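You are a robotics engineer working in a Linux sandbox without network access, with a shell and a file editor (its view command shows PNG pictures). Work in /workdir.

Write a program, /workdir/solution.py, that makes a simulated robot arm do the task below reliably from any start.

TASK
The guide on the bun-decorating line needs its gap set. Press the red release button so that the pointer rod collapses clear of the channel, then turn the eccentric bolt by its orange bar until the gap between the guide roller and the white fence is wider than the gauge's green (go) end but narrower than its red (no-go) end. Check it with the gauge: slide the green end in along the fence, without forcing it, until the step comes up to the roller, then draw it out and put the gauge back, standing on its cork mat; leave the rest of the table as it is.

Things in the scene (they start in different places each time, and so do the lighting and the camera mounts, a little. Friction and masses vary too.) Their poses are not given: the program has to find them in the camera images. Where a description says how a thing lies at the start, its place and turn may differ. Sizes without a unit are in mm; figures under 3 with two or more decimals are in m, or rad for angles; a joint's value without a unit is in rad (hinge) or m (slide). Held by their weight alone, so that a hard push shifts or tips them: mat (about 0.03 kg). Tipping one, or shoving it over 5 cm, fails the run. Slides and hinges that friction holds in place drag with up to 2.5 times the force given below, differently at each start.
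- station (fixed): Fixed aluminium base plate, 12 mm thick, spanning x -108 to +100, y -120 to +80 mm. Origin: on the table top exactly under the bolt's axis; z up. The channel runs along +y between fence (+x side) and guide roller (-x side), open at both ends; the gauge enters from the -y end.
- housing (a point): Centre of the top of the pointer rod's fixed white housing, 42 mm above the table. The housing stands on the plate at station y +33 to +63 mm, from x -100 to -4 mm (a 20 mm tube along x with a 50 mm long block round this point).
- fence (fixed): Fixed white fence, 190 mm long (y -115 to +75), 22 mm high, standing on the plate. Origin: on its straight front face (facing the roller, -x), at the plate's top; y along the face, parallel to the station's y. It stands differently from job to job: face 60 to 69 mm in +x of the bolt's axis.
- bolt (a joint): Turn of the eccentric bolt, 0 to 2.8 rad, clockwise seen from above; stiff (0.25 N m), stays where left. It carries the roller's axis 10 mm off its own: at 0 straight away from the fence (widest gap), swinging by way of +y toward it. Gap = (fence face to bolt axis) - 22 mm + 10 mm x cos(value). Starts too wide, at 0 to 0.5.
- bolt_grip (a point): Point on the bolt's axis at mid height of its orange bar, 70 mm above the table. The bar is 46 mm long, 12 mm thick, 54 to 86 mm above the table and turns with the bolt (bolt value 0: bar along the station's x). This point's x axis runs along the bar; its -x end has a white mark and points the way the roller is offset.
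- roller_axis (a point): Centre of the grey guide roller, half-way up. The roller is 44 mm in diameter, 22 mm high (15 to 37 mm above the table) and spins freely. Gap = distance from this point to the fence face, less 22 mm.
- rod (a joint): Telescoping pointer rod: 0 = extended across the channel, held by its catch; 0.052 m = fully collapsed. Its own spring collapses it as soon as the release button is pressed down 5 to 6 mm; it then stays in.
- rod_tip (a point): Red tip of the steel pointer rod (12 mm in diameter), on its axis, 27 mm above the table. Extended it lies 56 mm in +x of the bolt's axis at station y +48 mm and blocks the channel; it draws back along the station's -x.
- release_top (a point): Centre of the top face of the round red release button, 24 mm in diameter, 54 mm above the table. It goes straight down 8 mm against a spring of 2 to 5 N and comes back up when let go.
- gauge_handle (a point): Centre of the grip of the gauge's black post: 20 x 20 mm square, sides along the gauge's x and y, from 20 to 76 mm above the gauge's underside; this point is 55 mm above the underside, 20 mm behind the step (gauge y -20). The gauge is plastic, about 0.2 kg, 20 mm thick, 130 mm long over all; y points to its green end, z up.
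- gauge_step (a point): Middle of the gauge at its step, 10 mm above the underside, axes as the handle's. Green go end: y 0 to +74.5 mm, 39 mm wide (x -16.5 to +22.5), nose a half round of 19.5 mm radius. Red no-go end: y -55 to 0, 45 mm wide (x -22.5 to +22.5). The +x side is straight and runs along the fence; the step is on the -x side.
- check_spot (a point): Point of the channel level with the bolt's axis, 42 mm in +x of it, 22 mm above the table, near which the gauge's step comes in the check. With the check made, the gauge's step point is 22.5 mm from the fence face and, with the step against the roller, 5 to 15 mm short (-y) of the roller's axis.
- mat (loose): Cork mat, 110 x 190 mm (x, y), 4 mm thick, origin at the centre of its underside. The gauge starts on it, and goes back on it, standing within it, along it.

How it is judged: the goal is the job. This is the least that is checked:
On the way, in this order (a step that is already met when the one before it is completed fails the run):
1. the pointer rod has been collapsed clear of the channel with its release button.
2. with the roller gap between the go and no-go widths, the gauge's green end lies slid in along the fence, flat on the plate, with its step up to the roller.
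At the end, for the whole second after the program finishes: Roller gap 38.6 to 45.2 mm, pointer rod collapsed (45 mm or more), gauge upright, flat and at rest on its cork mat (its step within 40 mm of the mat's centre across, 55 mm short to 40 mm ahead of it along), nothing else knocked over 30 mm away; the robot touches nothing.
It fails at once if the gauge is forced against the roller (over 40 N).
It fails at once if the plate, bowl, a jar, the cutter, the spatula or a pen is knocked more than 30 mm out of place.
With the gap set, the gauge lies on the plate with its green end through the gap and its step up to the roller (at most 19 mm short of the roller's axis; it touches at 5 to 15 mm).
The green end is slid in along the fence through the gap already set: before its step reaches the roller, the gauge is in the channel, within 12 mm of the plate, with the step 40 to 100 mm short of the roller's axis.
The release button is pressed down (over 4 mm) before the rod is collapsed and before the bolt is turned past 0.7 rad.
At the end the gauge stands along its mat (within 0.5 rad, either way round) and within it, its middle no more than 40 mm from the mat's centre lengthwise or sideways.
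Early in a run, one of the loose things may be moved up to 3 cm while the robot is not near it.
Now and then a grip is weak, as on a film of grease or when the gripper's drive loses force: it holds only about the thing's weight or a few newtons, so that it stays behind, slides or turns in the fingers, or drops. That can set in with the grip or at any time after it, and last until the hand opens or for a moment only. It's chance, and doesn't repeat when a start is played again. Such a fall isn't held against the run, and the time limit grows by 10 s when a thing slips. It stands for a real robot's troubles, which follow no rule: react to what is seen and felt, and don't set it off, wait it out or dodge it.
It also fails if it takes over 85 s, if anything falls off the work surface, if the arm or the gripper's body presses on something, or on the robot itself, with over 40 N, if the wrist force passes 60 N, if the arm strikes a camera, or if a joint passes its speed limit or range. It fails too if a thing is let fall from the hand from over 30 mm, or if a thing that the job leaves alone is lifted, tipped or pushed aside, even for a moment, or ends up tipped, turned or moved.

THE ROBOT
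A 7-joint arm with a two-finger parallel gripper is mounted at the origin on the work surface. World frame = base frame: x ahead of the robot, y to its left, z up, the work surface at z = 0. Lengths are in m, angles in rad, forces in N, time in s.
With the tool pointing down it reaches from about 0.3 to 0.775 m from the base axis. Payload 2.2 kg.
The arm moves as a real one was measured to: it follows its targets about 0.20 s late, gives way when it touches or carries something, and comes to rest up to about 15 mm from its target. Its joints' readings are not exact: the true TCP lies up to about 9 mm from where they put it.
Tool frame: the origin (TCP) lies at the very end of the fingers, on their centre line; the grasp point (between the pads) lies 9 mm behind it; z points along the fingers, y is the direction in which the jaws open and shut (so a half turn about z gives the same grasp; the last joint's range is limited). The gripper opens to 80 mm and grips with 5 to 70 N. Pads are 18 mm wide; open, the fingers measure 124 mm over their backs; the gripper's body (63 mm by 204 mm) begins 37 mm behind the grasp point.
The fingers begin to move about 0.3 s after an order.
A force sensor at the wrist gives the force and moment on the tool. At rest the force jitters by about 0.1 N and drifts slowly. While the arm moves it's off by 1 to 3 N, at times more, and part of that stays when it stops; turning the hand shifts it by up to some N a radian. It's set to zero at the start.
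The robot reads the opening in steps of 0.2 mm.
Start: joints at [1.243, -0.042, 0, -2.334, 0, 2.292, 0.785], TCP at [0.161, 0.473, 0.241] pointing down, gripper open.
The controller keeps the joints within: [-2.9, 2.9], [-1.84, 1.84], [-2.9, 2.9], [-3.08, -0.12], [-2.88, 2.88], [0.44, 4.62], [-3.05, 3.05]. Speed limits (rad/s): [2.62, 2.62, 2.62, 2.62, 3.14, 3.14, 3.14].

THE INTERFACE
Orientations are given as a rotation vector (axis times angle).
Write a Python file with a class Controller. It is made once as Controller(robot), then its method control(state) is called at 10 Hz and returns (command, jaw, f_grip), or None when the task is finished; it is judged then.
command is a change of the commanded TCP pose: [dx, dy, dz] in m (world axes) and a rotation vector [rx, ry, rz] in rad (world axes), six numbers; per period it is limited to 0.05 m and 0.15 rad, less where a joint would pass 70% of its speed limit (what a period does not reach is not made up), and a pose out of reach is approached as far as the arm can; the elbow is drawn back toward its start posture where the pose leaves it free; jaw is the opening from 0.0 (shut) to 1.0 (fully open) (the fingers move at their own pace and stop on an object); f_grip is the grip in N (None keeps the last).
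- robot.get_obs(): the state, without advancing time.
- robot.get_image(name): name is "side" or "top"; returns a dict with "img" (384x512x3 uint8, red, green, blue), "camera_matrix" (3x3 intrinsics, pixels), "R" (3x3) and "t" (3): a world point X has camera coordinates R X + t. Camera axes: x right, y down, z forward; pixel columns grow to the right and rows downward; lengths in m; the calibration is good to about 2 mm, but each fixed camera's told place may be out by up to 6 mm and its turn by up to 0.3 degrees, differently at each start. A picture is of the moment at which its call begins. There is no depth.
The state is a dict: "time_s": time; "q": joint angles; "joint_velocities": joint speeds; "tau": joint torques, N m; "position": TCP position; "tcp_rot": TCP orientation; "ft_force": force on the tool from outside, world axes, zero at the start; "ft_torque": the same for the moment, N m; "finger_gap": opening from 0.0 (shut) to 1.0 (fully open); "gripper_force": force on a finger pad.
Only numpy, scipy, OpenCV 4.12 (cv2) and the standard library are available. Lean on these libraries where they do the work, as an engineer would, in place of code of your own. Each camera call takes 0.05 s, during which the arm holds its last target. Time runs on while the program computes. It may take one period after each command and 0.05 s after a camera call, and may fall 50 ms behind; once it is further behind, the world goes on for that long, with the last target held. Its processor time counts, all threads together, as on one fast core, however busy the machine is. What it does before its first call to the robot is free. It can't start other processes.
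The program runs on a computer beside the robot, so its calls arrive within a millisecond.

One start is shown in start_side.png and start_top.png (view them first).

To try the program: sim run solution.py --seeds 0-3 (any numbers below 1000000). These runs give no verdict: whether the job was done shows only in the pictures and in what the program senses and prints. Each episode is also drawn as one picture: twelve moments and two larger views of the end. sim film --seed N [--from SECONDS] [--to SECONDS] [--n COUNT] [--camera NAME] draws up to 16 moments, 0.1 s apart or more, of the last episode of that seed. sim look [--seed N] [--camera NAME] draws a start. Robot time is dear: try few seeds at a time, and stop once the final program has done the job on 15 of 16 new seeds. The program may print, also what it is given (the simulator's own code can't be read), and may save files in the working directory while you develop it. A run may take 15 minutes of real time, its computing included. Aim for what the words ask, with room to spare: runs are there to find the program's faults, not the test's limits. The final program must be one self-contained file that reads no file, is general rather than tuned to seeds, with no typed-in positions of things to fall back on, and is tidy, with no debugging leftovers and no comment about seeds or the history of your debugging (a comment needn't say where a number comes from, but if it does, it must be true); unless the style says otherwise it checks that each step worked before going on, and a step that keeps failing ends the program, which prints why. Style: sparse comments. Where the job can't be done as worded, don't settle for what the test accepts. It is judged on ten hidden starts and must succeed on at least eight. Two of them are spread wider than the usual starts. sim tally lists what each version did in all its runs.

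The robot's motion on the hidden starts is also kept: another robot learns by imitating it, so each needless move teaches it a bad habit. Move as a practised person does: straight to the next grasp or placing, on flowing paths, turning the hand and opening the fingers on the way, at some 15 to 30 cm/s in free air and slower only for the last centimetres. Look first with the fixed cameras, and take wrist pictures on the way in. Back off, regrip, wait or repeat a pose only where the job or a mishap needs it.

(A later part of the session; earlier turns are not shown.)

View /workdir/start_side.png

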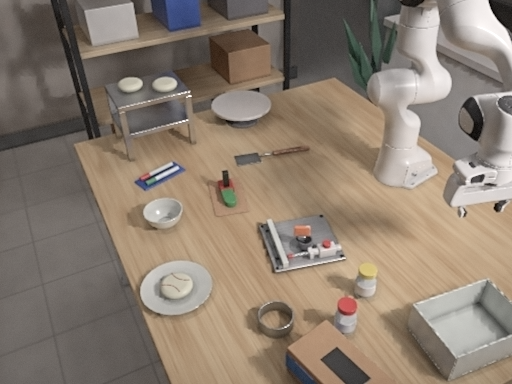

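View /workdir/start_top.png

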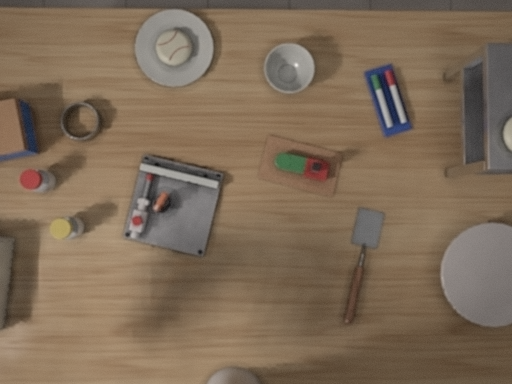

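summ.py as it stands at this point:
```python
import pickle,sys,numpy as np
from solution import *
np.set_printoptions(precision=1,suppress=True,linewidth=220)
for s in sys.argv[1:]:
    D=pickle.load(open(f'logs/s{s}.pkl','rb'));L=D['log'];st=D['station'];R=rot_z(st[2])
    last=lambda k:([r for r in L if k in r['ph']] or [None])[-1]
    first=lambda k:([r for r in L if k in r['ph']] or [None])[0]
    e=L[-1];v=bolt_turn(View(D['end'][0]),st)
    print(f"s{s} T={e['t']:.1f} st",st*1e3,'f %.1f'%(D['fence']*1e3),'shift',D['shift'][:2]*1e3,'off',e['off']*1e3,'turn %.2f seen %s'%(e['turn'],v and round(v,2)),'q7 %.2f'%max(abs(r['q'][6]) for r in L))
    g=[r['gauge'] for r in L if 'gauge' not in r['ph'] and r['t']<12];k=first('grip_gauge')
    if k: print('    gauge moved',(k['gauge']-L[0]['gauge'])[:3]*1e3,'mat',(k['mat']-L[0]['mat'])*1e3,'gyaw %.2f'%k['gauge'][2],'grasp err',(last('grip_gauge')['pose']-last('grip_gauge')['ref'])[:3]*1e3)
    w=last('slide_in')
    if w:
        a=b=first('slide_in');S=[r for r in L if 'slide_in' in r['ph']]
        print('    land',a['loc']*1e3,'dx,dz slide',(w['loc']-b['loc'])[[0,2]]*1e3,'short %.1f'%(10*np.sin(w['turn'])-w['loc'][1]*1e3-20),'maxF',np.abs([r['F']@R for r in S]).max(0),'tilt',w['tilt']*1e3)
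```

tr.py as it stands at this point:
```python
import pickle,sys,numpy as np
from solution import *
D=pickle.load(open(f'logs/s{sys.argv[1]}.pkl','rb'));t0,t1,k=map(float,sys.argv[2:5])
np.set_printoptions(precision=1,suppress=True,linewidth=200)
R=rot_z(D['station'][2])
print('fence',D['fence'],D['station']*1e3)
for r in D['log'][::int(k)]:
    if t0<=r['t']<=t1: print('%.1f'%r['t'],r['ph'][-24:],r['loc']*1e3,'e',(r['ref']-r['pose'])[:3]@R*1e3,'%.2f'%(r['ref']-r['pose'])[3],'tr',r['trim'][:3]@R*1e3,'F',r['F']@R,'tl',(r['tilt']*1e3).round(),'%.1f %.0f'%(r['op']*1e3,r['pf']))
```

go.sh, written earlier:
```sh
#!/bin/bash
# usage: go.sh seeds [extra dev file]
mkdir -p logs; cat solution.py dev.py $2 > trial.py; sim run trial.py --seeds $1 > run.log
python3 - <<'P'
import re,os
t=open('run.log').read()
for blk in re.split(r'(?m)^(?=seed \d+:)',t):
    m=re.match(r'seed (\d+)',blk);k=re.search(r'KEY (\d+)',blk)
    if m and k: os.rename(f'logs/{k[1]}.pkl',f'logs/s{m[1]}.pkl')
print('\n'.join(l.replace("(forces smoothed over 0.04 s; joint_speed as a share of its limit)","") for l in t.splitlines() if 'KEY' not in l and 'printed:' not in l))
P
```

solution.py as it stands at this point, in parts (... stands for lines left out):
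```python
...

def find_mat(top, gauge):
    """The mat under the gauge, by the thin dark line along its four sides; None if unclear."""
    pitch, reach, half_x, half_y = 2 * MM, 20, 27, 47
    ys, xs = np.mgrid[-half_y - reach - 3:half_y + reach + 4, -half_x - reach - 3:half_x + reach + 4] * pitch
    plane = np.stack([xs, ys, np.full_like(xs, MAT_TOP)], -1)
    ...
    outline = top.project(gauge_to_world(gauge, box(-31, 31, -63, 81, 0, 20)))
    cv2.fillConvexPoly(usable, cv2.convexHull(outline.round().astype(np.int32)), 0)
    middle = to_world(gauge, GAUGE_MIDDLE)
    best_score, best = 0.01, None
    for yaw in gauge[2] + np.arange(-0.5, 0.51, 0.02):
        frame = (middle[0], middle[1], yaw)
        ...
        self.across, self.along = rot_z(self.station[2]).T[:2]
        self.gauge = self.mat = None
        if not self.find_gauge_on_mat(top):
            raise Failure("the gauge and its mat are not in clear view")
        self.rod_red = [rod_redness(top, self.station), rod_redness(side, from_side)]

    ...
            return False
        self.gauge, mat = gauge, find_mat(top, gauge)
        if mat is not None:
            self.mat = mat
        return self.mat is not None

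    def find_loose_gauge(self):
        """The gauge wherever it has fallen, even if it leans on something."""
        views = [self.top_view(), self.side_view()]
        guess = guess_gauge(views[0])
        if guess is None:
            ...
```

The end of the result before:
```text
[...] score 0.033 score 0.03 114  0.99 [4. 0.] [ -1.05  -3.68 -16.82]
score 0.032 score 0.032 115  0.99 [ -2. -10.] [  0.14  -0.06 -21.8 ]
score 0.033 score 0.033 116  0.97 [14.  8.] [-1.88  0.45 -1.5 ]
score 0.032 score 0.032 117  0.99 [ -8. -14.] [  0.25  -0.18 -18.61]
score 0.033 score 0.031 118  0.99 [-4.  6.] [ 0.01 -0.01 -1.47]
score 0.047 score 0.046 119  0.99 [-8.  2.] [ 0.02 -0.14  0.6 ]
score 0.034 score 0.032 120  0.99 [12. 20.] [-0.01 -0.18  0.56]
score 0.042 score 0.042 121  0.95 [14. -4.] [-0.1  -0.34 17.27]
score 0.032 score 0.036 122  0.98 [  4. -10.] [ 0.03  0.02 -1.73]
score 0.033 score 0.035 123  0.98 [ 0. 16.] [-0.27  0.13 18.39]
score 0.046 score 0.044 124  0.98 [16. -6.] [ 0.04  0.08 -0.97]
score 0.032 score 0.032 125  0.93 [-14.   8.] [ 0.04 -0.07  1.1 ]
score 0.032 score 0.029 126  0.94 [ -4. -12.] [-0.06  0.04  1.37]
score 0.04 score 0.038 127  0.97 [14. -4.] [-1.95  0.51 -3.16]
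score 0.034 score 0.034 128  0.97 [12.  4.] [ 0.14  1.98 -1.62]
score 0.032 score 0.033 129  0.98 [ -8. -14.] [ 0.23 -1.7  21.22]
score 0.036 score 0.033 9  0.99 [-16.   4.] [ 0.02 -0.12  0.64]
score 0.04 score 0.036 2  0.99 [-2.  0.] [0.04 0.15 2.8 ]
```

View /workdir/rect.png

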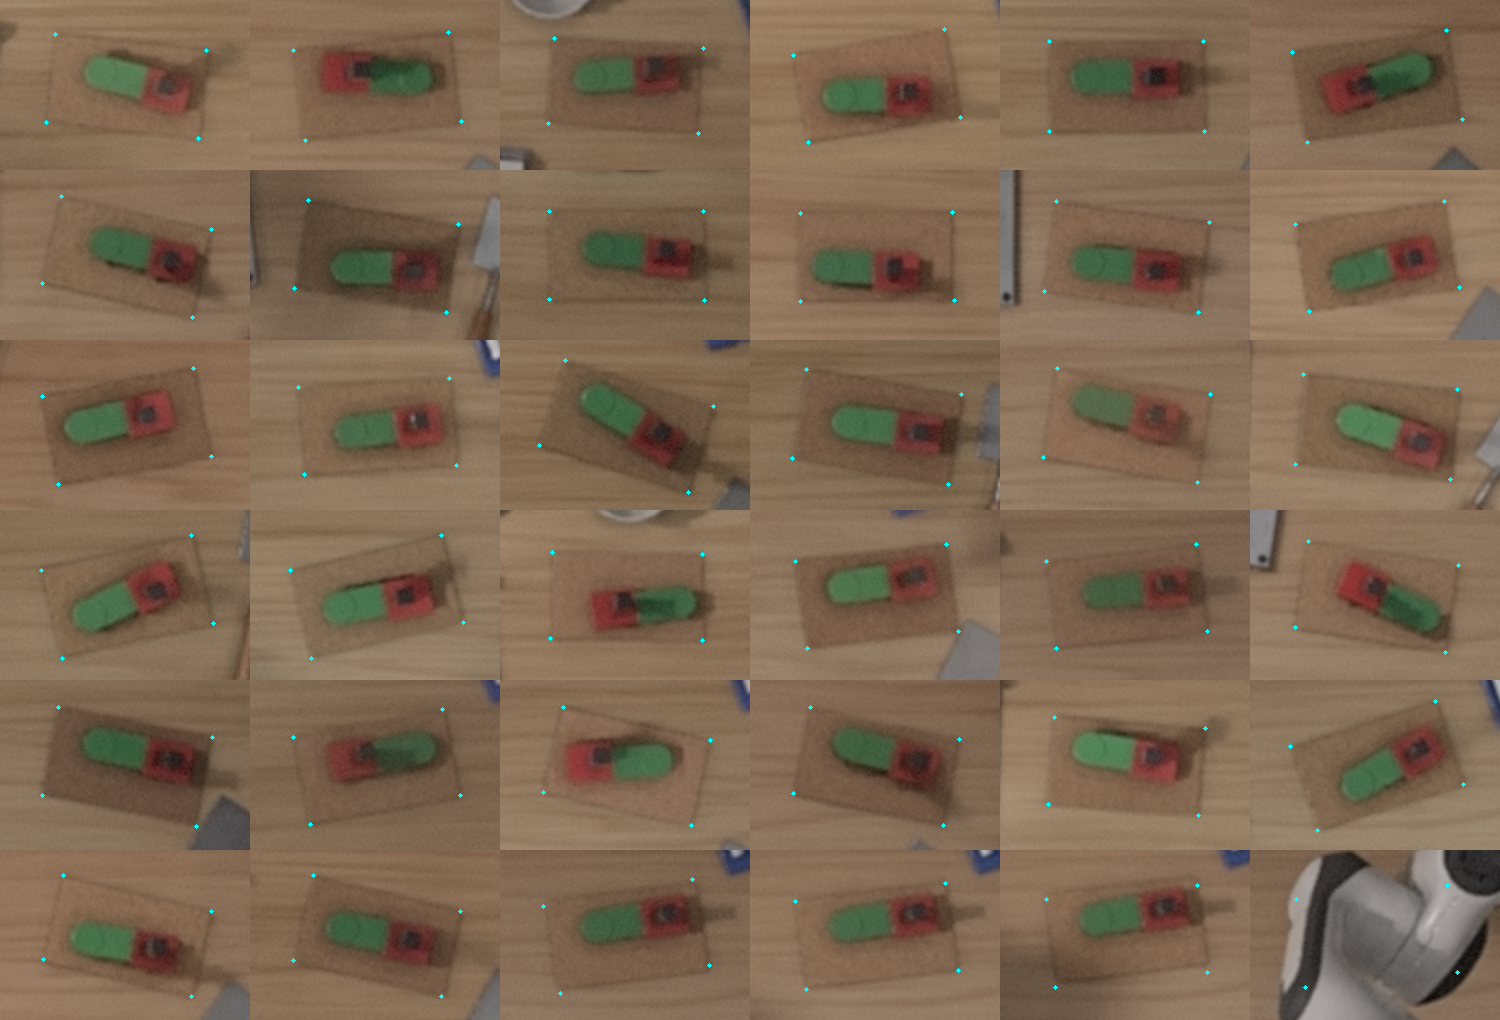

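```bash
cd /workdir; python3 - <<'E'
t=open('solution.py').read()
def rep(a,b):
    global t
    assert t.count(a)==1,(t.count(a),a)
    t=t.replace(a,b)
rep("2 * MM, 20, 27, 47","2 * MM, 24, 27, 47")
rep("best_score, best = 0.01, None","best_score, best = 0.018, None")
rep("""            self.mat = mat
        return self.mat is not None
""","""            self.mat = mat
        elif self.mat is None:
            print("The mat's rim is unclear; the gauge will go back to where it stands now.")
            self.mat = np.array([*to_world(gauge, GAUGE_MIDDLE)[:2], gauge[2]])
        return True
""")
rep("the gauge and its mat are not in clear view","the gauge is not in clear view")
open('solution.py','w').write(t)
E
cat > t8.py <<'E'
from solution import *
import pickle,glob,time
np.set_printoptions(precision=0,suppress=True,linewidth=200)
for f in sorted(glob.glob('logs/s*.pkl')):
    D=pickle.load(open(f,'rb'));o=[];m0=None
    for i,n,x in [s for s in D['shots'] if s[1]=='top'][:3]:
        v=View(x);g=guess_gauge(v)
        if g is None:o.append('nogauge');continue
        g,q=fit_gauge([v],g,(4,2,2));t=time.process_time();m=find_mat(v,g);t=time.process_time()-t
        if m0 is None:m0,g0=m,g
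        else:o.append((round(q,2),(g-g0)[:3]*1e3,None if m is None else (m-m0)*1e3))
    print(f,*o,round(t,2))
E
python3 t8.py | sed 's/array//g;s/np.float64//g'; sed -n '/^class Arm/,$p' solution.py
```

```bash
cd /workdir; ./go.sh 125-126; python3 summ.py 125 126; sim film --seed 126 --from 12 --to 29 --n 16 --camera side
```

```text
logs/s0.pkl ((1.0), ([ 0.,  0., -6.]), ([ 0.,  0., -6.])) ((1.0), ([-0., -0., -6.]), ([ 2., -1., 14.])) 0.04
logs/s1.pkl ((0.91), ([-0., -0.,  2.]), ([-2., -0.,  2.])) ((0.91), ([ 0., -0., -0.]), ([ 0., -0., -0.])) 0.04
logs/s11.pkl ((0.99), ([ 0., -0., -0.]), ([-0., -0., 20.])) ((0.99), ([ 0., -0.,  1.]), ([ 0., -0.,  1.])) 0.04
logs/s2.pkl ((0.99), ([-0., -0., -1.]), ([-1., -2., -1.])) ((0.99), ([-0., -0., -1.]), ([-1., -2., -1.])) 0.04
logs/s20.pkl ((0.99), ([ 0., -0.,  4.]), ([ -0.,  -0., -16.])) ((0.97), ([-0., -1., -1.]), ([ -0.,  -0., -21.])) 0.04
logs/s21.pkl ((0.98), ([-0.,  0.,  4.]), ([  0.,  -2., -16.])) ((0.99), ([0., 0., 3.]), ([  0.,  -2., -17.])) 0.04
logs/s22.pkl ((0.98), ([-0.,  0., -3.]), ([ 2., -0., -3.])) ((0.98), ([-0., -0., -4.]), ([  2.,  -1., -24.])) 0.04
logs/s23.pkl ((0.99), ([-0.,  0., -2.]), ([-0.,  0., -2.])) ((0.99), ([-0.,  0., -2.]), ([ -0.,  -0., -22.])) 0.04
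logs/s3.pkl ((0.98), ([ 0., -0.,  1.]), ([-2.,  2.,  1.])) ((0.97), ([-0., -0., -3.]), ([-0.,  2., 17.])) 0.04
logs/s4.pkl ((0.99), ([ 0.,  0., -2.]), ([ 0.,  2., -2.])) ((0.98), ([ 0.,  0., -2.]), ([ 0.,  0., 18.])) 0.04
logs/s5.pkl ((0.98), ([-0.,  0., -1.]), ([-0.,  0., -1.])) ((0.99), ([ 0.,  0., -0.]), ([ 0.,  0., -0.])) 0.04
logs/s6.pkl ((0.99), ([ 0., -0.,  1.]), ([ 1., -2.,  1.])) ((0.99), ([ 0., -0., -3.]), ([ 1., -2., -3.])) 0.04
logs/s7.pkl ((0.98), ([-0.,  0., -2.]), ([-0.,  0., -2.])) ((0.97), ([-0.,  0., -6.]), ([-0.,  0., 14.])) 0.04
logs/s8.pkl ((0.98), ([0., 0., 4.]), ([  0.,  -0., -16.])) ((0.98), ([-0., -0.,  1.]), ([  0.,  -0., -19.])) 0.04
logs/s9.pkl ((0.98), ([0., 0., 1.]), ([0., 0., 1.])) ((0.97), ([0., 0., 0.]), ([0., 0., 0.])) 0.04
class Arm:
    """Servo for the downward-pointing hand. Poses are x, y, z, yaw in the arm's readings.

    Its motions are generators that yield once per control period.
    """

    def __init__(self, state):
        self.ref = self.pose = np.zeros(4)
        self.q = np.array(state["q"])
        self.read(state)
        self.ref = self.pose.copy()
        self.history = deque([self.ref.copy()] * len(LAG_WEIGHTS), len(LAG_WEIGHTS))
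        self.trim = np.zeros(6)
        self.sliding = np.zeros(7)
        self.sent = (self.ref[:3].copy(), Rotation.from_rotvec(state["tcp_rot"]))
        self.tare = np.zeros(3)
        self.pushes = []
        self.pinned = False
        self.jaw, self.grip = JAW_SPAN, GAUGE_FORCE

    def read(self, state):
        axes = Rotation.from_rotvec(state["tcp_rot"]).as_matrix()
        yaw = self.ref[3] + wrap(np.arctan2(axes[1, 0], axes[0, 0]) - self.ref[3])
        pose = np.array([*state["position"], yaw])
        self.step, self.pose = pose - self.pose, pose
        self.tilt = np.array([axes[1, 2], -axes[0, 2]])
        self.q_step, self.q = state["q"] - self.q, np.array(state["q"])
        self.raw_force = np.array(state["ft_force"])
        self.opening = state["finger_gap"] * JAW_SPAN
        self.pad_force = state["gripper_force"]

    @property
    def force(self):
        return self.raw_force - self.tare

    def bumped(self):
        """Whether something pushes back against the hand's motion."""
        step = (self.history[0] - self.history[2])[:3]
        return -self.raw_force @ step > 13 * (np.linalg.norm(step) + 1e-6)

    def zero_force(self):
        self.tare = self.raw_force.copy()

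    def friction_lead(self, step):
        """How far the target must lead for the arm's springs to overcome its joints' friction."""
        J = jacobian(self.q)
        twist = np.insert(step, 3, [0, 0])
        q_step = self.q_step + np.linalg.pinv(J) @ (twist - J @ self.q_step)
        self.sliding = np.clip(0.9 * self.sliding + q_step / 0.003, -1, 1)
        stiffness = J.T @ (HAND_STIFFNESS[:, None] * J) + JOINT_STIFFNESS
        return J @ np.linalg.solve(stiffness, JOINT_FRICTION * self.sliding + JOINT_BIAS)

    def command(self):
        """Track the target, or hold a force along each axis in pushes."""
        step = self.ref - self.history[0]
        error = np.insert(LAG_WEIGHTS @ np.array(self.history) - self.pose, 3, -self.tilt)
        error = np.clip(error, [-0.008] * 3 + [-0.03] * 3, [0.008] * 3 + [0.03] * 3)
        lead = self.friction_lead(step)
        if self.pinned:
            error[:3] = 0
        for axis, push in self.pushes:
            error[:3] -= axis * min(error[:3] @ axis, 0)
            self.trim[:3] += axis * np.clip(0.2 * (push + self.force @ axis), -0.6, 1) * MM
        leak = min(np.linalg.norm(step[:3]) / 0.05, 0.4)
        self.trim = np.clip((1 - leak) * self.trim + 0.16 * error, [-0.02] * 3 + [-0.05] * 3, [0.02] * 3 + [0.05] * 3)
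        lead += self.trim + 0.35 * error
        self.history.appendleft(self.ref.copy())

        position, orientation = self.sent
        down = Rotation.from_matrix(rot_z(self.ref[3]) @ np.diag([1, -1, -1]))
        shift = self.ref[:3] + lead[:3] - position
        turn = (Rotation.from_rotvec(lead[3:]) * down * orientation.inv()).as_rotvec()
        shift *= min(1, 0.049 / (np.linalg.norm(shift) + 1e-9))
        turn *= min(1, 0.149 / (np.linalg.norm(turn) + 1e-9))
        self.sent = (position + shift, Rotation.from_rotvec(turn) * orientation)
        return np.concatenate([shift, turn]), self.jaw / JAW_SPAN, self.grip

    def halt(self, axis=None):
        """Stop where the hand is, altogether or along one axis."""
        if axis is None:
            self.ref, self.trim = self.pose.copy(), np.zeros(6)
        else:
            self.ref[:3] -= axis * ((self.ref - self.pose)[:3] @ axis)
            self.trim[:3] -= axis * (self.trim[:3] @ axis)
        self.history.extend([self.ref.copy()] * len(LAG_WEIGHTS))

    def let_up(self):
        """Back to position control, from where the hand is."""
        for axis, _ in self.pushes:
            self.halt(axis)
        self.pushes, self.pinned = [], False

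    def wrist_at(self, point, yaw):
        """The last joint's angle with the hand at point and yaw."""
        swing = np.arctan2(point[1], point[0]) - np.arctan2(self.pose[1], self.pose[0])
        return self.q[6] + swing - (yaw - self.pose[3])

    def yaws_near(self, yaw, period):
        return self.ref[3] + wrap(yaw - self.ref[3], period) + period * np.arange(-2, 3)

    def wait(self, seconds, until=None):
        for _ in range(round(seconds / PERIOD)):
            yield
            if until and until():
                return

    def follow(self, legs, turn=(0, 0, 1), until=None):
        """Run overlapping legs (shift, start, duration, end speed) and a turn (angle, start, duration)."""
        origin = self.ref.copy()
        paths = [(shift / (np.linalg.norm(shift) + 1e-9), start, duration,
                  BPoly.from_derivatives([0, duration], [[0, 0, 0], [np.linalg.norm(shift), speed, 0]]))
                 for shift, start, duration, speed in legs]
        angle, turn_start, turn_time = turn
        end = max([start + duration for _, start, duration, _ in legs] + [(turn_start + turn_time) * bool(angle)])
        for t in np.arange(1, np.ceil(end / PERIOD - 1e-6) + 1) * PERIOD:
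            self.ref = origin.copy()
            for direction, start, duration, path in paths:
                self.ref[:3] += direction * path(np.clip(t - start, 0, duration))
            self.ref[3] += angle * (1 - np.cos(np.pi * np.clip((t - turn_start) / turn_time, 0, 1))) / 2
            yield
            if until and until():
                return True
        return False

    def line(self, shift, speed, end_speed=0.0, until=None):
        duration = max(np.linalg.norm(shift) / speed, 0.4)
        return (yield from self.follow([(shift, 0, duration, end_speed)], until=until))

    def hop(self, point, yaw, height, end_speed=0.0, until=None, way_out=np.zeros(3)):
        """Go to point in one arc by way of height, turning the hand on the way; way_out comes first."""
        origin = self.ref[:3] + way_out
        across = (point - origin) * [1, 1, 0]
        rise, fall, angle = height - origin[2], point[2] - height, yaw - self.ref[3]
        out_time = 0.3 + np.linalg.norm(way_out) / 0.12
        rise_time = 0.35 + abs(rise) / 0.2
        fall_time = 0.4 + abs(fall) / (0.15 if end_speed else 0.11)
        cross_time = max(0.3 + np.linalg.norm(across) / CRUISE_SPEED, 0.5 + abs(angle) / TURN_RATE, 0.7)
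        lift_off = 0.65 * out_time if way_out.any() else 0
        start = lift_off + (0.45 * rise_time if rise > 0 else 0)
        legs = [(way_out, 0, out_time, 0),
                (rise * UP, lift_off, rise_time if rise > 0 else cross_time, 0),
                (across, start, cross_time, 0)]
        if fall:
            overlap = min(0.45 * fall_time, 0.35 * cross_time)
            legs.append((fall * UP, start + cross_time - overlap, fall_time, end_speed))
        return (yield from self.follow(legs, (angle, start + 0.25, cross_time - 0.5), until))

    def swivel(self, angle, until=None):
        return (yield from self.follow([], (angle, 0, 0.3 + abs(angle) / TURN_RATE), until))

    def feel(self, direction, speed, reach, until):
        """Creep on until the condition holds; False if it does not within reach."""
        for _ in range(int(np.ceil(reach / speed / PERIOD))):
            self.ref[:3] += direction * speed * PERIOD
            yield
            if until():
                self.halt(direction)
                return True
        return False

    def close(self, grip):
        self.jaw, self.grip = 0.0, grip
        yield from self.wait(1.2, lambda: self.pad_force > 0.8 * grip or self.opening < 3 * MM)

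    def open(self, width):
        self.jaw = JAW_CLEAR
        yield from self.wait(1.2, lambda: self.opening > width + 5 * MM)


class Controller:
    def __init__(self, robot):
        self.robot = robot
        self.arm = None
        self.job = self.run()
        self.side_shift = np.zeros(3)
        self.offset = np.zeros(3)
        self.held_at = GAUGE_GRIP
        self.checked = False

    def control(self, state):
        if self.arm is None:
            self.arm = Arm(state)
        self.arm.read(state)
        try:
            next(self.job)
        except StopIteration:
            print("Done: gap set and checked, gauge back on its mat.")
            return None
        except Failure as reason:
            print(f"Stopped: {reason}")
            return None
        return self.arm.command()

    def run(self):
        self.survey()
        yield from self.collapse_rod()
        for _ in range(2 * TRIES):
            if not self.checked and self.gap_is_off():
                yield from self.set_gap()
            try:
                yield from self.use_gauge()
            except Mishap as mishap:
                print(f"Mishap: {mishap}.")
                yield from self.recover()
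            if self.checked and self.gauge_is_on_mat():
                return
        raise Failure("the gauge could not be " + ("put back on its mat" if self.checked else "slid up to the roller"))

    # Looking

    def top_view(self):
        return View(self.robot.get_image("top"))

    def side_view(self):
        return View(self.robot.get_image("side"), self.side_shift)

    def survey(self):
        top, side = self.top_view(), self.side_view()
        guess = guess_station(top)
        if guess is None:
            raise Failure("the release button is not in view")
        from_top, quality = fit_station(top, guess, (4, 2))
        self.station, self.fence = from_top[:3], from_top[3]
        self.turn = bolt_turn(top, self.station)
        if quality < 0.5 or self.turn is None:
            raise Failure("the station is not in clear view")
        from_side, quality = fit_station(side, self.station, (7, 4, 2))
        if quality > 0.6 and abs(from_side[3] - self.fence) < 3 * MM:
            self.side_shift = np.append(from_side[:2] - from_top[:2], 0)
            self.offset = 0.3 * self.side_shift
            self.fence += 0.35 * (from_side[3] - self.fence)
        self.across, self.along = rot_z(self.station[2]).T[:2]
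        self.gauge = self.mat = None
        if not self.find_gauge_on_mat(top):
            raise Failure("the gauge is not in clear view")
        self.rod_red = [rod_redness(top, self.station), rod_redness(side, from_side)]

    def find_gauge_on_mat(self, top):
        guess = guess_gauge(top)
        if guess is None:
            return False
        gauge, quality = fit_gauge([top], guess, (4, 2, 2))
        if quality < 0.7:
            return False
        self.gauge, mat = gauge, find_mat(top, gauge)
        if mat is not None:
            self.mat = mat
        elif self.mat is None:
            print("The mat's rim is unclear; the gauge will go back to where it stands now.")
            self.mat = np.array([*to_world(gauge, GAUGE_MIDDLE)[:2], gauge[2]])
        return True

    def find_loose_gauge(self):
        """The gauge wherever it has fallen, even if it leans on something."""
        views = [self.top_view(), self.side_view()]
        guess = guess_gauge(views[0])
        if guess is None:
            return False
        flat, _ = fit_gauge(views[:1], guess, (4, 2, 2))
        starts = [np.array([*flat[:3], z * MM, pitch, 0]) for z, pitch in ((3, 0), (12, 0), (16, 0.25), (16, -0.25))]
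        gauge, quality = max((fit_gauge(views, s, (5, 3, 2), flat=False) for s in starts), key=lambda fit: fit[1])
        if quality < 0.55:
            return False
        self.gauge = gauge
        if self.gauge_is_flat():
            middle = to_local(self.station, to_world(gauge, GAUGE_MIDDLE))[:2]
            on_plate = np.all((middle > PLATE_SHAPE.min(0)[:2]) & (middle < PLATE_SHAPE.max(0)[:2]))
            self.gauge[3] = PLATE_TOP if on_plate else MAT_TOP / 2
        if np.linalg.norm(gauge[:2] - self.mat[:2]) < 0.04:
            self.find_gauge_on_mat(views[0])
        return True

    def rod_is_out(self, views):
        return any(rod_redness(view, self.station) > 0.5 * before for view, before in zip(views, self.rod_red))

    def gauge_is_flat(self):
        return np.hypot(*self.gauge[4:]) < 0.08

    def gauge_is_on_mat(self):
        corners = to_local(self.mat, to_world(self.gauge, grid([-22.5, 22.5], [-55, 74.5], 0)))
        return (self.gauge_is_flat() and np.all(abs(corners[:, :2]) < MAT_HALF - 6 * MM)
                and abs(wrap(self.gauge[2] - self.mat[2], np.pi)) < 0.3)

    # Button and bolt

    def reading(self, point):
        """What the arm reads with its TCP at a point given in the station's frame."""
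        return to_world(self.station, point) + self.offset

    def travel_height(self):
        return 0.112 + self.offset[2]

    def wanted_turn(self):
        return np.arccos(np.clip((GAP + ROLLER_RADIUS - self.fence) / ECCENTRICITY, -0.9, 0.9))

    def gap_is_off(self):
        return abs(np.cos(self.turn) - np.cos(self.wanted_turn())) * ECCENTRICITY > 1.5 * MM

    def bar_yaw(self):
        """The nearest hand yaw across the bar that leaves the wrist room for the whole turn."""
        arm, sweep = self.arm, self.wanted_turn() - self.turn

        def cost(yaw):
            wrist = max(abs(arm.wrist_at(self.station, y)) for y in (yaw, yaw - sweep))
            return abs(yaw - arm.ref[3]) + 100 * max(wrist - WRIST_RANGE, 0)

        return min(arm.yaws_near(self.station[2] - self.turn, np.pi), key=cost)

    def collapse_rod(self):
        arm = self.arm
        arm.jaw = 12 * MM
        yaw, height = self.bar_yaw(), 0.125
        for aim in np.array([(0, 0, 0), (-12, 0, 0), (12, 0, 0), (0, 14, 0), (0, -14, 0)]) * MM:
            yield from arm.hop(self.reading(BUTTON + aim) + 12 * MM * UP, yaw, height, end_speed=0.04)
            arm.zero_force()
            yield from arm.feel(-UP, 0.04, 0.06, lambda: arm.force[2] > 9 or arm.pose[2] < 0.036)
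            bottom = arm.pose[2]
            yield
            views = (self.top_view(), self.side_view())
            if not self.rod_is_out(views):
                self.offset[2] = np.clip(bottom - BUTTON[2] + BUTTON_TRAVEL, -9 * MM, 9 * MM)
                self.find_gauge_on_mat(views[0])
                return
            print("The rod is still out; pressing again.")
            height = BUTTON[2] + 0.03
        raise Failure("the pointer rod does not collapse")

    def set_gap(self):
        arm = self.arm
        arm.jaw = JAW_CLEAR
        grip_point = self.reading(BAR_GRIP_HEIGHT * UP)
        if (yield from arm.hop(grip_point, self.bar_yaw(), self.travel_height(), until=arm.bumped)):
            raise Failure("the fingers met something on their way to the bar")
        zero_yaw = arm.ref[3] + self.turn
        for _ in range(TRIES):
            yield from self.turn_bar(zero_yaw)
            if not self.gap_is_off():
                self.find_gauge_on_mat(self.top_view())
                return
            print("The grip on the bar gave way; gripping again.")
            yield from arm.swivel(zero_yaw - self.turn - arm.ref[3])
        raise Failure("the bolt's bar could not be held and turned")

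    def turn_bar(self, zero_yaw):
        """Grip, turn and let go. The bar follows the hand as long as the jaws stay at its thickness."""
        arm = self.arm
        goal = zero_yaw - self.wanted_turn()
        held = []

        def pried_open():
            excess = abs(arm.opening - BAR_THICKNESS)
            if excess < 1 * MM:
                held.append(arm.pose.copy())
            return excess > 3 * MM

        yield from arm.close(BAR_FORCE)
        arm.halt()
        arm.pinned = True
        if not (pried_open() or (yield from arm.swivel(goal - arm.ref[3], pried_open))):
            yield from arm.wait(1.0, lambda: pried_open() or abs(arm.pose[3] - goal) < 0.03)
        arm.halt()
        if held:
            self.turn = zero_yaw - held[-1][3]
            self.register(np.array(held))
        yield from arm.open(BAR_THICKNESS)
        arm.pinned = False

    def register(self, held):
        """The plane midway between the pads contains the bolt's axis throughout the turn."""
        normals = np.column_stack([-np.sin(held[:, 3]), np.cos(held[:, 3])])
        misses = ((held[:, :2] - self.reading(np.zeros(3))[:2]) * normals).sum(1)
        self.offset[:2] += np.linalg.solve(normals.T @ normals + 0.1 * np.eye(2), normals.T @ misses)

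    # Gauge

    def use_gauge(self):
        yield from self.reach_for_gauge()
        if not self.checked:
            seen = bolt_turn(self.top_view(), self.station)
            if seen is not None and abs(seen - self.turn) > 0.2:
                self.turn = seen
            if self.gap_is_off():
                print("The bar is not where it was turned to; setting it again.")
                return
        yield from self.grip_gauge()
        if self.checked or not self.gauge_is_flat():
            yield from self.put_back()
            return
        yield from self.enter_channel()
        yield from self.slide_in()
        yield from self.put_back()

    def entry(self):
        return self.reading(self.held_at + [self.fence - HALF_WIDTH - FENCE_CLEARANCE, ENTRY_Y, PLATE_TOP])

    def rest(self, gauge_yaw):
        return to_world([*self.mat[:2], gauge_yaw], self.held_at - GAUGE_MIDDLE) + MAT_TOP * UP + self.offset

    def plan_yaws(self):
        """Hand yaws for picking, checking and putting back, with the least turning the wrist allows."""
        arm, handle = self.arm, self.handle()
        plans = []
        for pick, laps, flips in product(arm.yaws_near(self.gauge[2], np.pi), (-1, 0, 1), (-1, 0, 1)):
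            swing = 0 if self.checked else wrap(self.station[2] - self.gauge[2]) + 2 * np.pi * laps
            back = wrap(self.mat[2] - self.gauge[2] - swing, np.pi) + np.pi * flips
            yaws = (pick, pick + swing, pick + swing + back)
            points = (handle, handle if self.checked else self.entry(), self.mat)
            excess = sum(max(abs(arm.wrist_at(p, y)) - WRIST_RANGE, 0) for p, y in zip(points, yaws))
            plans.append((0.7 * abs(pick - arm.ref[3]) + abs(swing) + abs(back) + 100 * excess, yaws))
        return min(plans)[1]

    def handle(self):
        return gauge_to_world(self.gauge, GAUGE_GRIP) + self.offset

    def reach_for_gauge(self):
        arm = self.arm
        self.pick_yaw, self.check_yaw, self.rest_yaw = self.plan_yaws()
        height = max(self.travel_height(), self.handle()[2] + 0.065)
        if (yield from arm.hop(self.handle(), self.pick_yaw, height, until=arm.bumped)):
            raise Mishap("the fingers met something on their way to the post")

    def grip_gauge(self):
        arm = self.arm
        yield from arm.close(GAUGE_FORCE)
        self.watch_grip()
        if arm.pad_force < 0.5 * GAUGE_FORCE:
            raise Mishap("the grip on the post is weak")
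        self.held_at = GAUGE_GRIP + (arm.pose[:3] - self.handle()) @ rot_z(self.gauge[2]) * [1, 0, 1]

    def watch_grip(self):
        if abs(self.arm.opening - POST_WIDTH) > 3 * MM:
            raise Mishap("the post is not between the pads")

    def hand_in_station(self):
        return to_local(self.station, self.arm.pose[:3] - self.offset)

    def way_out(self):
        """The move that draws the gauge out of the gap, if it is in it."""
        x, y, _ = self.hand_in_station()
        depth = y - GAUGE_GRIP[1] - ENTRY_Y
        if 0.02 < x < self.fence and 0.015 < depth < 0.15:
            return -depth * self.along - MM * self.across + 2 * MM * UP
        return np.zeros(3)

    def set_down(self, point, yaw):
        """Carry the gauge to point and lower it until it stands; returns how much too early it did."""
        arm = self.arm

        def bumped():
            self.watch_grip()
            return arm.bumped()

        def landed():
            self.watch_grip()
            return arm.force[2] > 3

        clearance = 0.07 if abs(yaw - arm.ref[3]) > 1 else 0.05
        height = max(clearance + GAUGE_GRIP[2] + self.offset[2], arm.pose[2] + 0.015)
        if (yield from arm.hop(point + 8 * MM * UP, yaw, height, 0.03, bumped, self.way_out())):
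            arm.halt()
            if np.linalg.norm(arm.pose[:2] - point[:2]) > 0.01:
                raise Mishap("the gauge met something on its way")
        else:
            arm.zero_force()
            if not (yield from arm.feel(-UP, 0.03, 0.035, landed)):
                raise Mishap("the gauge did not come to stand")
        return arm.pose[2] - point[2]

    def enter_channel(self):
        early = yield from self.set_down(self.entry(), self.check_yaw)
        if early > 15 * MM:
            print("The gauge stands too high, perhaps on the fence; moving it over.")
            early = yield from self.set_down(self.entry() - 9 * MM * self.across, self.check_yaw)
        if abs(early) > 7 * MM or self.arm.pad_force < 0.5 * GAUGE_FORCE:
            raise Mishap("the gauge has shifted in the fingers")

    def short_of_roller(self, hand):
        step_y = to_local(self.station, hand[:3] - self.offset)[1] - GAUGE_GRIP[1]
        return ECCENTRICITY * np.sin(self.turn) - step_y

    def slide_in(self):
        """Ease up to the fence and slide along it until the gauge is stopped or its step passes the roller."""
        arm = self.arm
        arm.pushes = [(-UP, 3.0)]
        start, on_fence, speed, drags = self.hand_in_station(), False, 0.0, []
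        for _ in range(80):
            room = self.short_of_roller(arm.ref) - (0.014 if on_fence else 0.075)
            speed = min(np.clip(3 * room, CREEP_SPEED * on_fence, SLIDE_SPEED), speed + 0.015)
            arm.ref[:3] += PERIOD * (speed * self.along + (0 if on_fence else 0.03) * self.across)
            yield
            self.watch_grip()
            moved = self.hand_in_station() - start
            if moved[0] > (4 * MM if on_fence else 30 * MM) or abs(moved[2]) > 4 * MM:
                raise Mishap("the gauge has shifted in the fingers")
            if not on_fence and moved[0] > MM and arm.step[:3] @ self.across < 1.2 * MM and -arm.force @ self.across > 4:
                on_fence, start[0] = True, start[0] + moved[0]
                arm.halt(self.across)
                arm.pushes.append((self.across, 3.0))
            short = self.short_of_roller(arm.pose)
            drags.append(-arm.force @ self.along)
            if short < 0 or drags[-1] > np.median(drags) + (3 if short < 0.02 else 6):
                break
        arm.halt(self.along)
        if 2 * MM < short < 17 * MM:
            self.checked = True
            arm.pushes.append((self.along, np.median(drags) + 2))
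            yield from arm.wait(0.3)
        elif short <= 2 * MM:
            print("The red end enters the gap; narrowing it.")
            self.fence += 3 * MM
        elif on_fence and 45 * MM < short < 80 * MM:
            print("The green end does not enter the gap; widening it.")
            self.fence -= 3 * MM
        else:
            raise Mishap("the gauge stuck short of the roller")
        arm.let_up()

    def put_back(self):
        arm = self.arm
        yaw = self.gauge[2] + self.rest_yaw - self.pick_yaw
        yield from self.set_down(self.rest(yaw), self.rest_yaw)
        yield from arm.open(POST_WIDTH)
        step = to_world([*self.mat[:2], yaw], -GAUGE_MIDDLE)
        self.gauge = np.array([step[0], step[1], yaw, MAT_TOP, 0, 0])
        yield from arm.line(0.075 * UP, 0.11)
        yield from arm.wait(0.1)
        seen, quality = fit_gauge([self.side_view()], self.gauge, (6, 3, 2))
        if quality < 0.5 or np.linalg.norm(seen[:2] - self.gauge[:2]) > 0.02 or abs(seen[2] - yaw) > 0.2:
            raise Mishap("the gauge is not seen where it was put")

    def recover(self):
        """Stand the gauge down if it is still held, swing aside and find it again."""
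        arm = self.arm
        arm.let_up()
        arm.halt()
        if arm.jaw == 0 and arm.opening > POST_WIDTH / 2:
            reach = max(arm.pose[2] - self.offset[2] - GAUGE_GRIP[2], 0) + 0.01
            arm.zero_force()
            yield from arm.feel(-UP, 0.04, reach, lambda: arm.force[2] > 4)
        yield from arm.open(POST_WIDTH + 0.01)
        for swing in (0.5, 0.3):
            aside = rot_z(swing) @ arm.ref[:3]
            yield from arm.hop(np.array([aside[0], aside[1], 0.17]), arm.ref[3] + swing, 0.17)
            if self.find_loose_gauge():
                return
        raise Failure("the gauge is out of view or lies on its side")
```

```text
seed 125: ran (28.93 s, 0.08 s of it while the program computed)
  peaks : {'wrist_N': 19.35, 'joint_speed': 0.53}
    Done: gap set and checked, gauge back on its mat.
seed 126: ran (27.22 s, 0.07 s of it while the program computed)
  peaks : {'wrist_N': 19.78, 'joint_speed': 0.48}
    Done: gap set and checked, gauge back on its mat.
seed 125 drawn, picture: /workdir/pics/film_63_125.png
seed 126 drawn, picture: /workdir/pics/film_63_126.png
2 run
s125 T=27.5 st [ 419.2  234.  -156.8] f 60.6 shift [2.5 5.2] off [ 9.9 -0.4  3.3] turn 1.21 seen 1.21 q7 2.61
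    gauge moved [-0.1 -0.2  1.6] mat [  0.    0.1 -18.4] gyaw -2.98 grasp err [ 1.9 -0.5 -2.4]
    land [  26.4 -116.9   51.6] dx,dz slide [8.3 0.7] short 9.7 maxF [ 7.4  5.8 14.3] tilt [-4.7  6.9]
s126 T=25.8 st [451.1 178.3 240.6] f 61.2 shift [1.  2.6] off [4.4 2.1 3. ] turn 1.27 seen 1.27 q7 2.60
    gauge moved [-0.1  0.2 -3.9] mat [-0.2  0.2 -3.9] gyaw -3.10 grasp err [ 1.9  0.  -2.3]
    land [  27.6 -118.8   52. ] dx,dz slide [6.1 0.6] short 10.9 maxF [6.3 4.8 6.9] tilt [-4.7  3.7]
picture: /workdir/pics/part_1_126.png
```

View /workdir/pics/part_1_126.png

```bash
cd /workdir; python3 tr.py 125 15.5 20.5 1 | cut -c1-150
```

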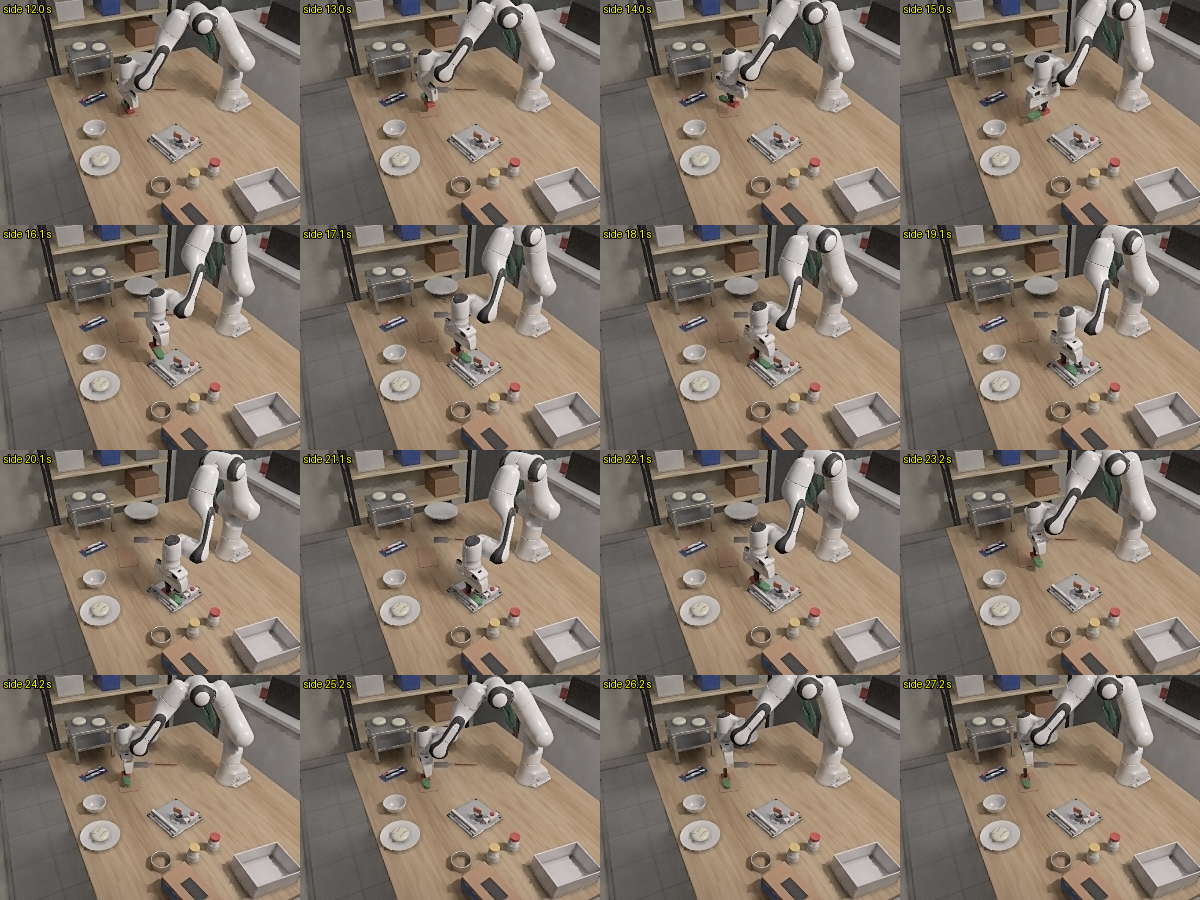

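```text
fence 0.06055727773721255 [ 419.2  234.  -156.8]
15.6 nnel/set_down/hop/follow [  69.6 -190.9  110.2] e [-18.8  30.8   2.8] 0.33 tr [ 0.5 -1.2  1.7] F [-0.   1.2 -3. ] tl [1. 6.] 19.6 45
15.7 nnel/set_down/hop/follow [  61.8 -179.6  110.3] e [-16.9  29.    2.7] 0.31 tr [ 0.7 -1.   1.8] F [-0.4  0.3 -2.4] tl [-0.  5.] 19.6 45
15.8 nnel/set_down/hop/follow [  54.7 -169.1  110.5] e [-14.9  26.6   2.5] 0.28 tr [ 0.8 -0.8  1.8] F [-0.9  0.7 -1.6] tl [-1.  5.] 19.6 45
15.9 nnel/set_down/hop/follow [  48.3 -159.3  110.7] e [-12.9  23.8   2.3] 0.25 tr [ 0.9 -0.6  1.9] F [ 0.1  0.9 -2.1] tl [-3.  4.] 19.6 45
16.0 nnel/set_down/hop/follow [  42.6 -150.4  110.9] e [-10.8  20.6   2.1] 0.21 tr [ 1.  -0.3  2. ] F [-0.6  0.3 -1.3] tl [-4.  3.] 19.6 45
16.1 nnel/set_down/hop/follow [  37.5 -142.5  111.1] e [-8.5 17.1  1.9] 0.18 tr [ 1.2 -0.1  2.1] F [-0.3 -0.1 -2.3] tl [-3.  3.] 19.6 45
16.2 nnel/set_down/hop/follow [  33.3 -135.8  111.2] e [-6.3 13.6  1.8] 0.14 tr [1.3 0.1 2.2] F [-0.8  0.1 -2.2] tl [-1.  3.] 19.6 45
16.3 nnel/set_down/hop/follow [  29.9 -130.3  111.4] e [-4.2 10.3  1.6] 0.10 tr [1.5 0.3 2.3] F [-0.8  0.5 -2. ] tl [-1.  3.] 19.6 45
16.4 nnel/set_down/hop/follow [  27.1 -125.9  111.5] e [-2.3  7.2  0.6] 0.06 tr [1.7 0.4 2.5] F [-0.7  0.1 -2.2] tl [-1.  3.] 19.6 45
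16.5 nnel/set_down/hop/follow [  25.1 -122.4  111.7] e [-0.6  4.3 -4. ] 0.03 tr [1.8 0.5 2.5] F [-1.   0.5 -2. ] tl [-1.  3.] 19.6 45
16.6 nnel/set_down/hop/follow [  23.9 -120.3  111.4] e [  0.5   2.3 -12.6] 0.01 tr [1.8 0.5 2.2] F [-0.6 -0.1 -2.4] tl [-1.  2.] 19.6 45
16.7 nnel/set_down/hop/follow [  23.2 -119.2  110.2] e [  1.2   1.2 -22.9] 0.00 tr [1.6 0.4 1.7] F [-0.5  0.  -1.8] tl [-1.  2.] 19.6 45
16.8 nnel/set_down/hop/follow [  22.8 -118.4  105.9] e [  1.5   0.4 -29.8] -0.00 tr [1.5 0.4 1.3] F [-0.3  0.3 -1.8] tl [0. 1.] 19.6 45
16.9 nnel/set_down/hop/follow [  22.7 -118.6   97.8] e [  1.7   0.6 -30.4] -0.01 tr [1.5 0.4 1. ] F [ 0.5  0.4 -1.5] tl [0. 1.] 19.6 45
17.0 nnel/set_down/hop/follow [  22.  -119.7   86.6] e [  2.3   1.7 -24.4] -0.01 tr [1.7 0.7 0.8] F [-0.3  0.2 -2.2] tl [0. 2.] 19.6 45
17.1 nnel/set_down/hop/follow [  20.6 -120.8   74.5] e [  3.7   2.8 -13.8] -0.01 tr [2.3 1.1 1. ] F [ 0.2  0.1 -2.7] tl [1. 6.] 19.6 45
17.2 er_channel/set_down/feel [  20.1 -120.9   64.3] e [ 4.3  2.9 -6.7] -0.00 tr [2.8 1.5 1.4] F [0. 0. 0.] tl [ 2. 11.] 19.6 45
17.3 er_channel/set_down/feel [  21.1 -119.7   57.9] e [ 3.2  1.7 -3.3] -0.00 tr [3.2 1.7 1.9] F [0.  0.1 0.4] tl [ 4. 13.] 19.6 45
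17.4 er_channel/set_down/feel [  23.5 -118.3   54.8] e [ 0.9  0.3 -3.2] -0.00 tr [3.1 1.6 2.5] F [-0.   0.1  0.9] tl [ 5. 12.] 19.6 45
17.5 er_channel/set_down/feel [  25.7 -117.3   53.2] e [-1.3 -0.7 -4.6] -0.00 tr [2.7 1.4 3. ] F [0.1 0.6 0.9] tl [4. 9.] 19.6 45
17.6 slide_in [  26.4 -116.9   51.6] e [1.  0.4 0. ] -0.00 tr [2.2 1.1 0.6] F [-2.1 -0.5  7.3] tl [3. 6.] 19.6 45
17.7 slide_in [  27.1 -116.7   51.5] e [3.3 3.2 0.1] -0.00 tr [1.6 0.9 0.9] F [-0.9  0.   5.3] tl [2. 2.] 19.6 45
17.8 slide_in [  27.5 -116.4   51.6] e [5.8 7.4 0. ] -0.00 tr [1.1 0.6 0.9] F [-0.6 -0.3  3.6] tl [2. 1.] 19.6 45
17.9 slide_in [  29.1 -115.7   51.6] e [ 7.3 12.7  0. ] -0.00 tr [0.7 0.5 0.9] F [-0.7 -0.1  3.4] tl [ 2. -0.] 19.6 45
18.0 slide_in [  31.6 -113.9   51.6] e [ 7.8 16.1  0. ] -0.00 tr [0.5 0.7 0.8] F [-0.3 -0.9  3.2] tl [ 1. -1.] 19.6 45
18.1 slide_in [  34.1 -110.1   51.7] e [ 8.2 16.  -0. ] 0.00 tr [0.4 0.9 1.3] F [-7.4 -5.8 14.3] tl [-1. -0.] 19.6 45
18.2 slide_in [  34.2 -106.5   51.9] e [ 0.  17.5 -0.3] 0.00 tr [-0.1  2.2  1.6] F [-4.2 -2.9  6.6] tl [-5.  6.] 19.6 45
18.3 slide_in [  34.4 -101.9   52.1] e [-0.1 19.6 -0.5] 0.00 tr [-0.4  3.2  1.8] F [-4.5 -3.8  5.9] tl [-7. 11.] 19.6 45
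18.4 slide_in [ 34.  -95.9  52. ] e [ 0.3 20.5 -0.4] 0.00 tr [0.3 3.3 1.4] F [ 0.2 -1.1  2.3] tl [-5. 11.] 19.6 45
18.5 slide_in [ 33.8 -87.   51.9] e [ 0.4 18.7 -0.3] -0.00 tr [0.7 2.7 1.2] F [-0.6 -0.7  3.5] tl [-3.  8.] 19.6 45
18.6 slide_in [ 33.7 -78.4  51.9] e [ 0.6 17.1 -0.3] -0.00 tr [1.2 1.8 1.2] F [-0.3 -0.8  4. ] tl [-1.  4.] 19.6 45
18.7 slide_in [ 33.8 -71.9  51.9] e [ 0.4 17.6 -0.2] -0.00 tr [1.4 1.1 1.3] F [-1.5 -0.9  4.7] tl [-0.  2.] 19.6 45
18.8 slide_in [ 33.9 -67.3  51.9] e [ 0.4 20.  -0.2] -0.00 tr [1.5 1.  1.3] F [-1.6 -1.1  4.4] tl [-0.  1.] 19.6 45
18.9 slide_in [ 34.  -62.7  52. ] e [ 0.3 22.2 -0.3] 0.00 tr [1.6 1.3 1.3] F [-1.4 -1.5  4.3] tl [-1.  2.] 19.6 45
19.0 slide_in [ 34.1 -56.7  52. ] e [ 0.2 20.9 -0.4] 0.00 tr [1.8 1.7 1.3] F [-1.4 -1.3  4.2] tl [-2.  3.] 19.6 45
19.1 slide_in [ 34.1 -49.2  52. ] e [ 0.2 16.7 -0.4] 0.00 tr [1.9 2.  1.3] F [-1.6 -1.4  3.7] tl [-1.  4.] 19.6 45
19.2 slide_in [ 34.1 -41.5  52.1] e [ 0.1 11.4 -0.4] -0.00 tr [2.1 2.2 1.5] F [-1.7 -1.   4.4] tl [-1.  3.] 19.6 45
19.3 slide_in [ 34.1 -35.5  52.1] e [ 0.1  7.2 -0.4] -0.00 tr [2.2 2.1 1.8] F [-2.  -1.8  5.3] tl [-1.  3.] 19.6 45
19.4 slide_in [ 34.2 -31.8  52.1] e [ 0.   5.4 -0.5] -0.00 tr [2.4 2.  2.1] F [-2.1 -1.4  5.6] tl [-1.  4.] 19.6 45
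19.5 slide_in [ 34.3 -30.1  52.2] e [-0.1  5.4 -0.5] 0.00 tr [2.4 2.  2.4] F [-2.5 -1.4  5.1] tl [-2.  4.] 19.6 45
19.6 slide_in [ 34.3 -29.1  52.2] e [-0.1  6.2 -0.6] 0.00 tr [2.4 2.1 2.5] F [-2.5 -1.6  4.8] tl [-2.  5.] 19.6 45
19.7 slide_in [ 34.4 -27.9  52.2] e [-0.1  6.8 -0.6] 0.00 tr [2.5 2.3 2.7] F [-2.2 -1.9  4.6] tl [-2.  5.] 19.6 45
19.8 slide_in [ 34.4 -26.2  52.2] e [-0.1  7.  -0.6] 0.00 tr [2.5 2.6 2.7] F [-2.2 -1.7  4.3] tl [-2.  4.] 19.6 45
19.9 slide_in [ 34.3 -24.   52.2] e [-0.1  6.5 -0.6] 0.00 tr [2.7 2.7 2.8] F [-1.8 -1.7  4.3] tl [-1.  4.] 19.6 45
20.0 slide_in [ 34.4 -21.7  52.2] e [-0.1  6.1 -0.6] 0.00 tr [2.8 2.7 2.8] F [-1.6 -1.9  3.9] tl [-1.  3.] 19.6 45
20.1 slide_in [ 34.5 -21.   52.3] e [-0.2  7.2 -0.6] 0.00 tr [2.8 3.  2.9] F [-2.6 -3.3  4.7] tl [-3.  5.] 19.6 45
20.2 slide_in [ 34.5 -20.8  52.3] e [-0.3  8.7 -0.6] 0.00 tr [2.8 3.5 3.1] F [-2.6 -3.9  5. ] tl [-4.  5.] 19.6 45
20.3 slide_in/wait [ 34.6 -20.5  52.3] e [-0.4 -0.  -0.7] 0.01 tr [ 2.9 -0.3  3.4] F [-2.7 -4.8  5. ] tl [-4.  6.] 19.6 45
20.4 slide_in/wait [ 34.7 -20.1  52.4] e [-0.4 -0.3 -0.7] 0.01 tr [ 2.9 -0.6  3.6] F [-3.  -5.1  4.8] tl [-5.  7.] 19.6 45
20.5 slide_in/wait [ 34.8 -20.3  52.3] e [-0.5 -0.2 -0.7] 0.01 tr [ 2.5 -0.3  4.1] F [-4.8 -2.1  6. ] tl [-5.  7.] 19.6 45
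```

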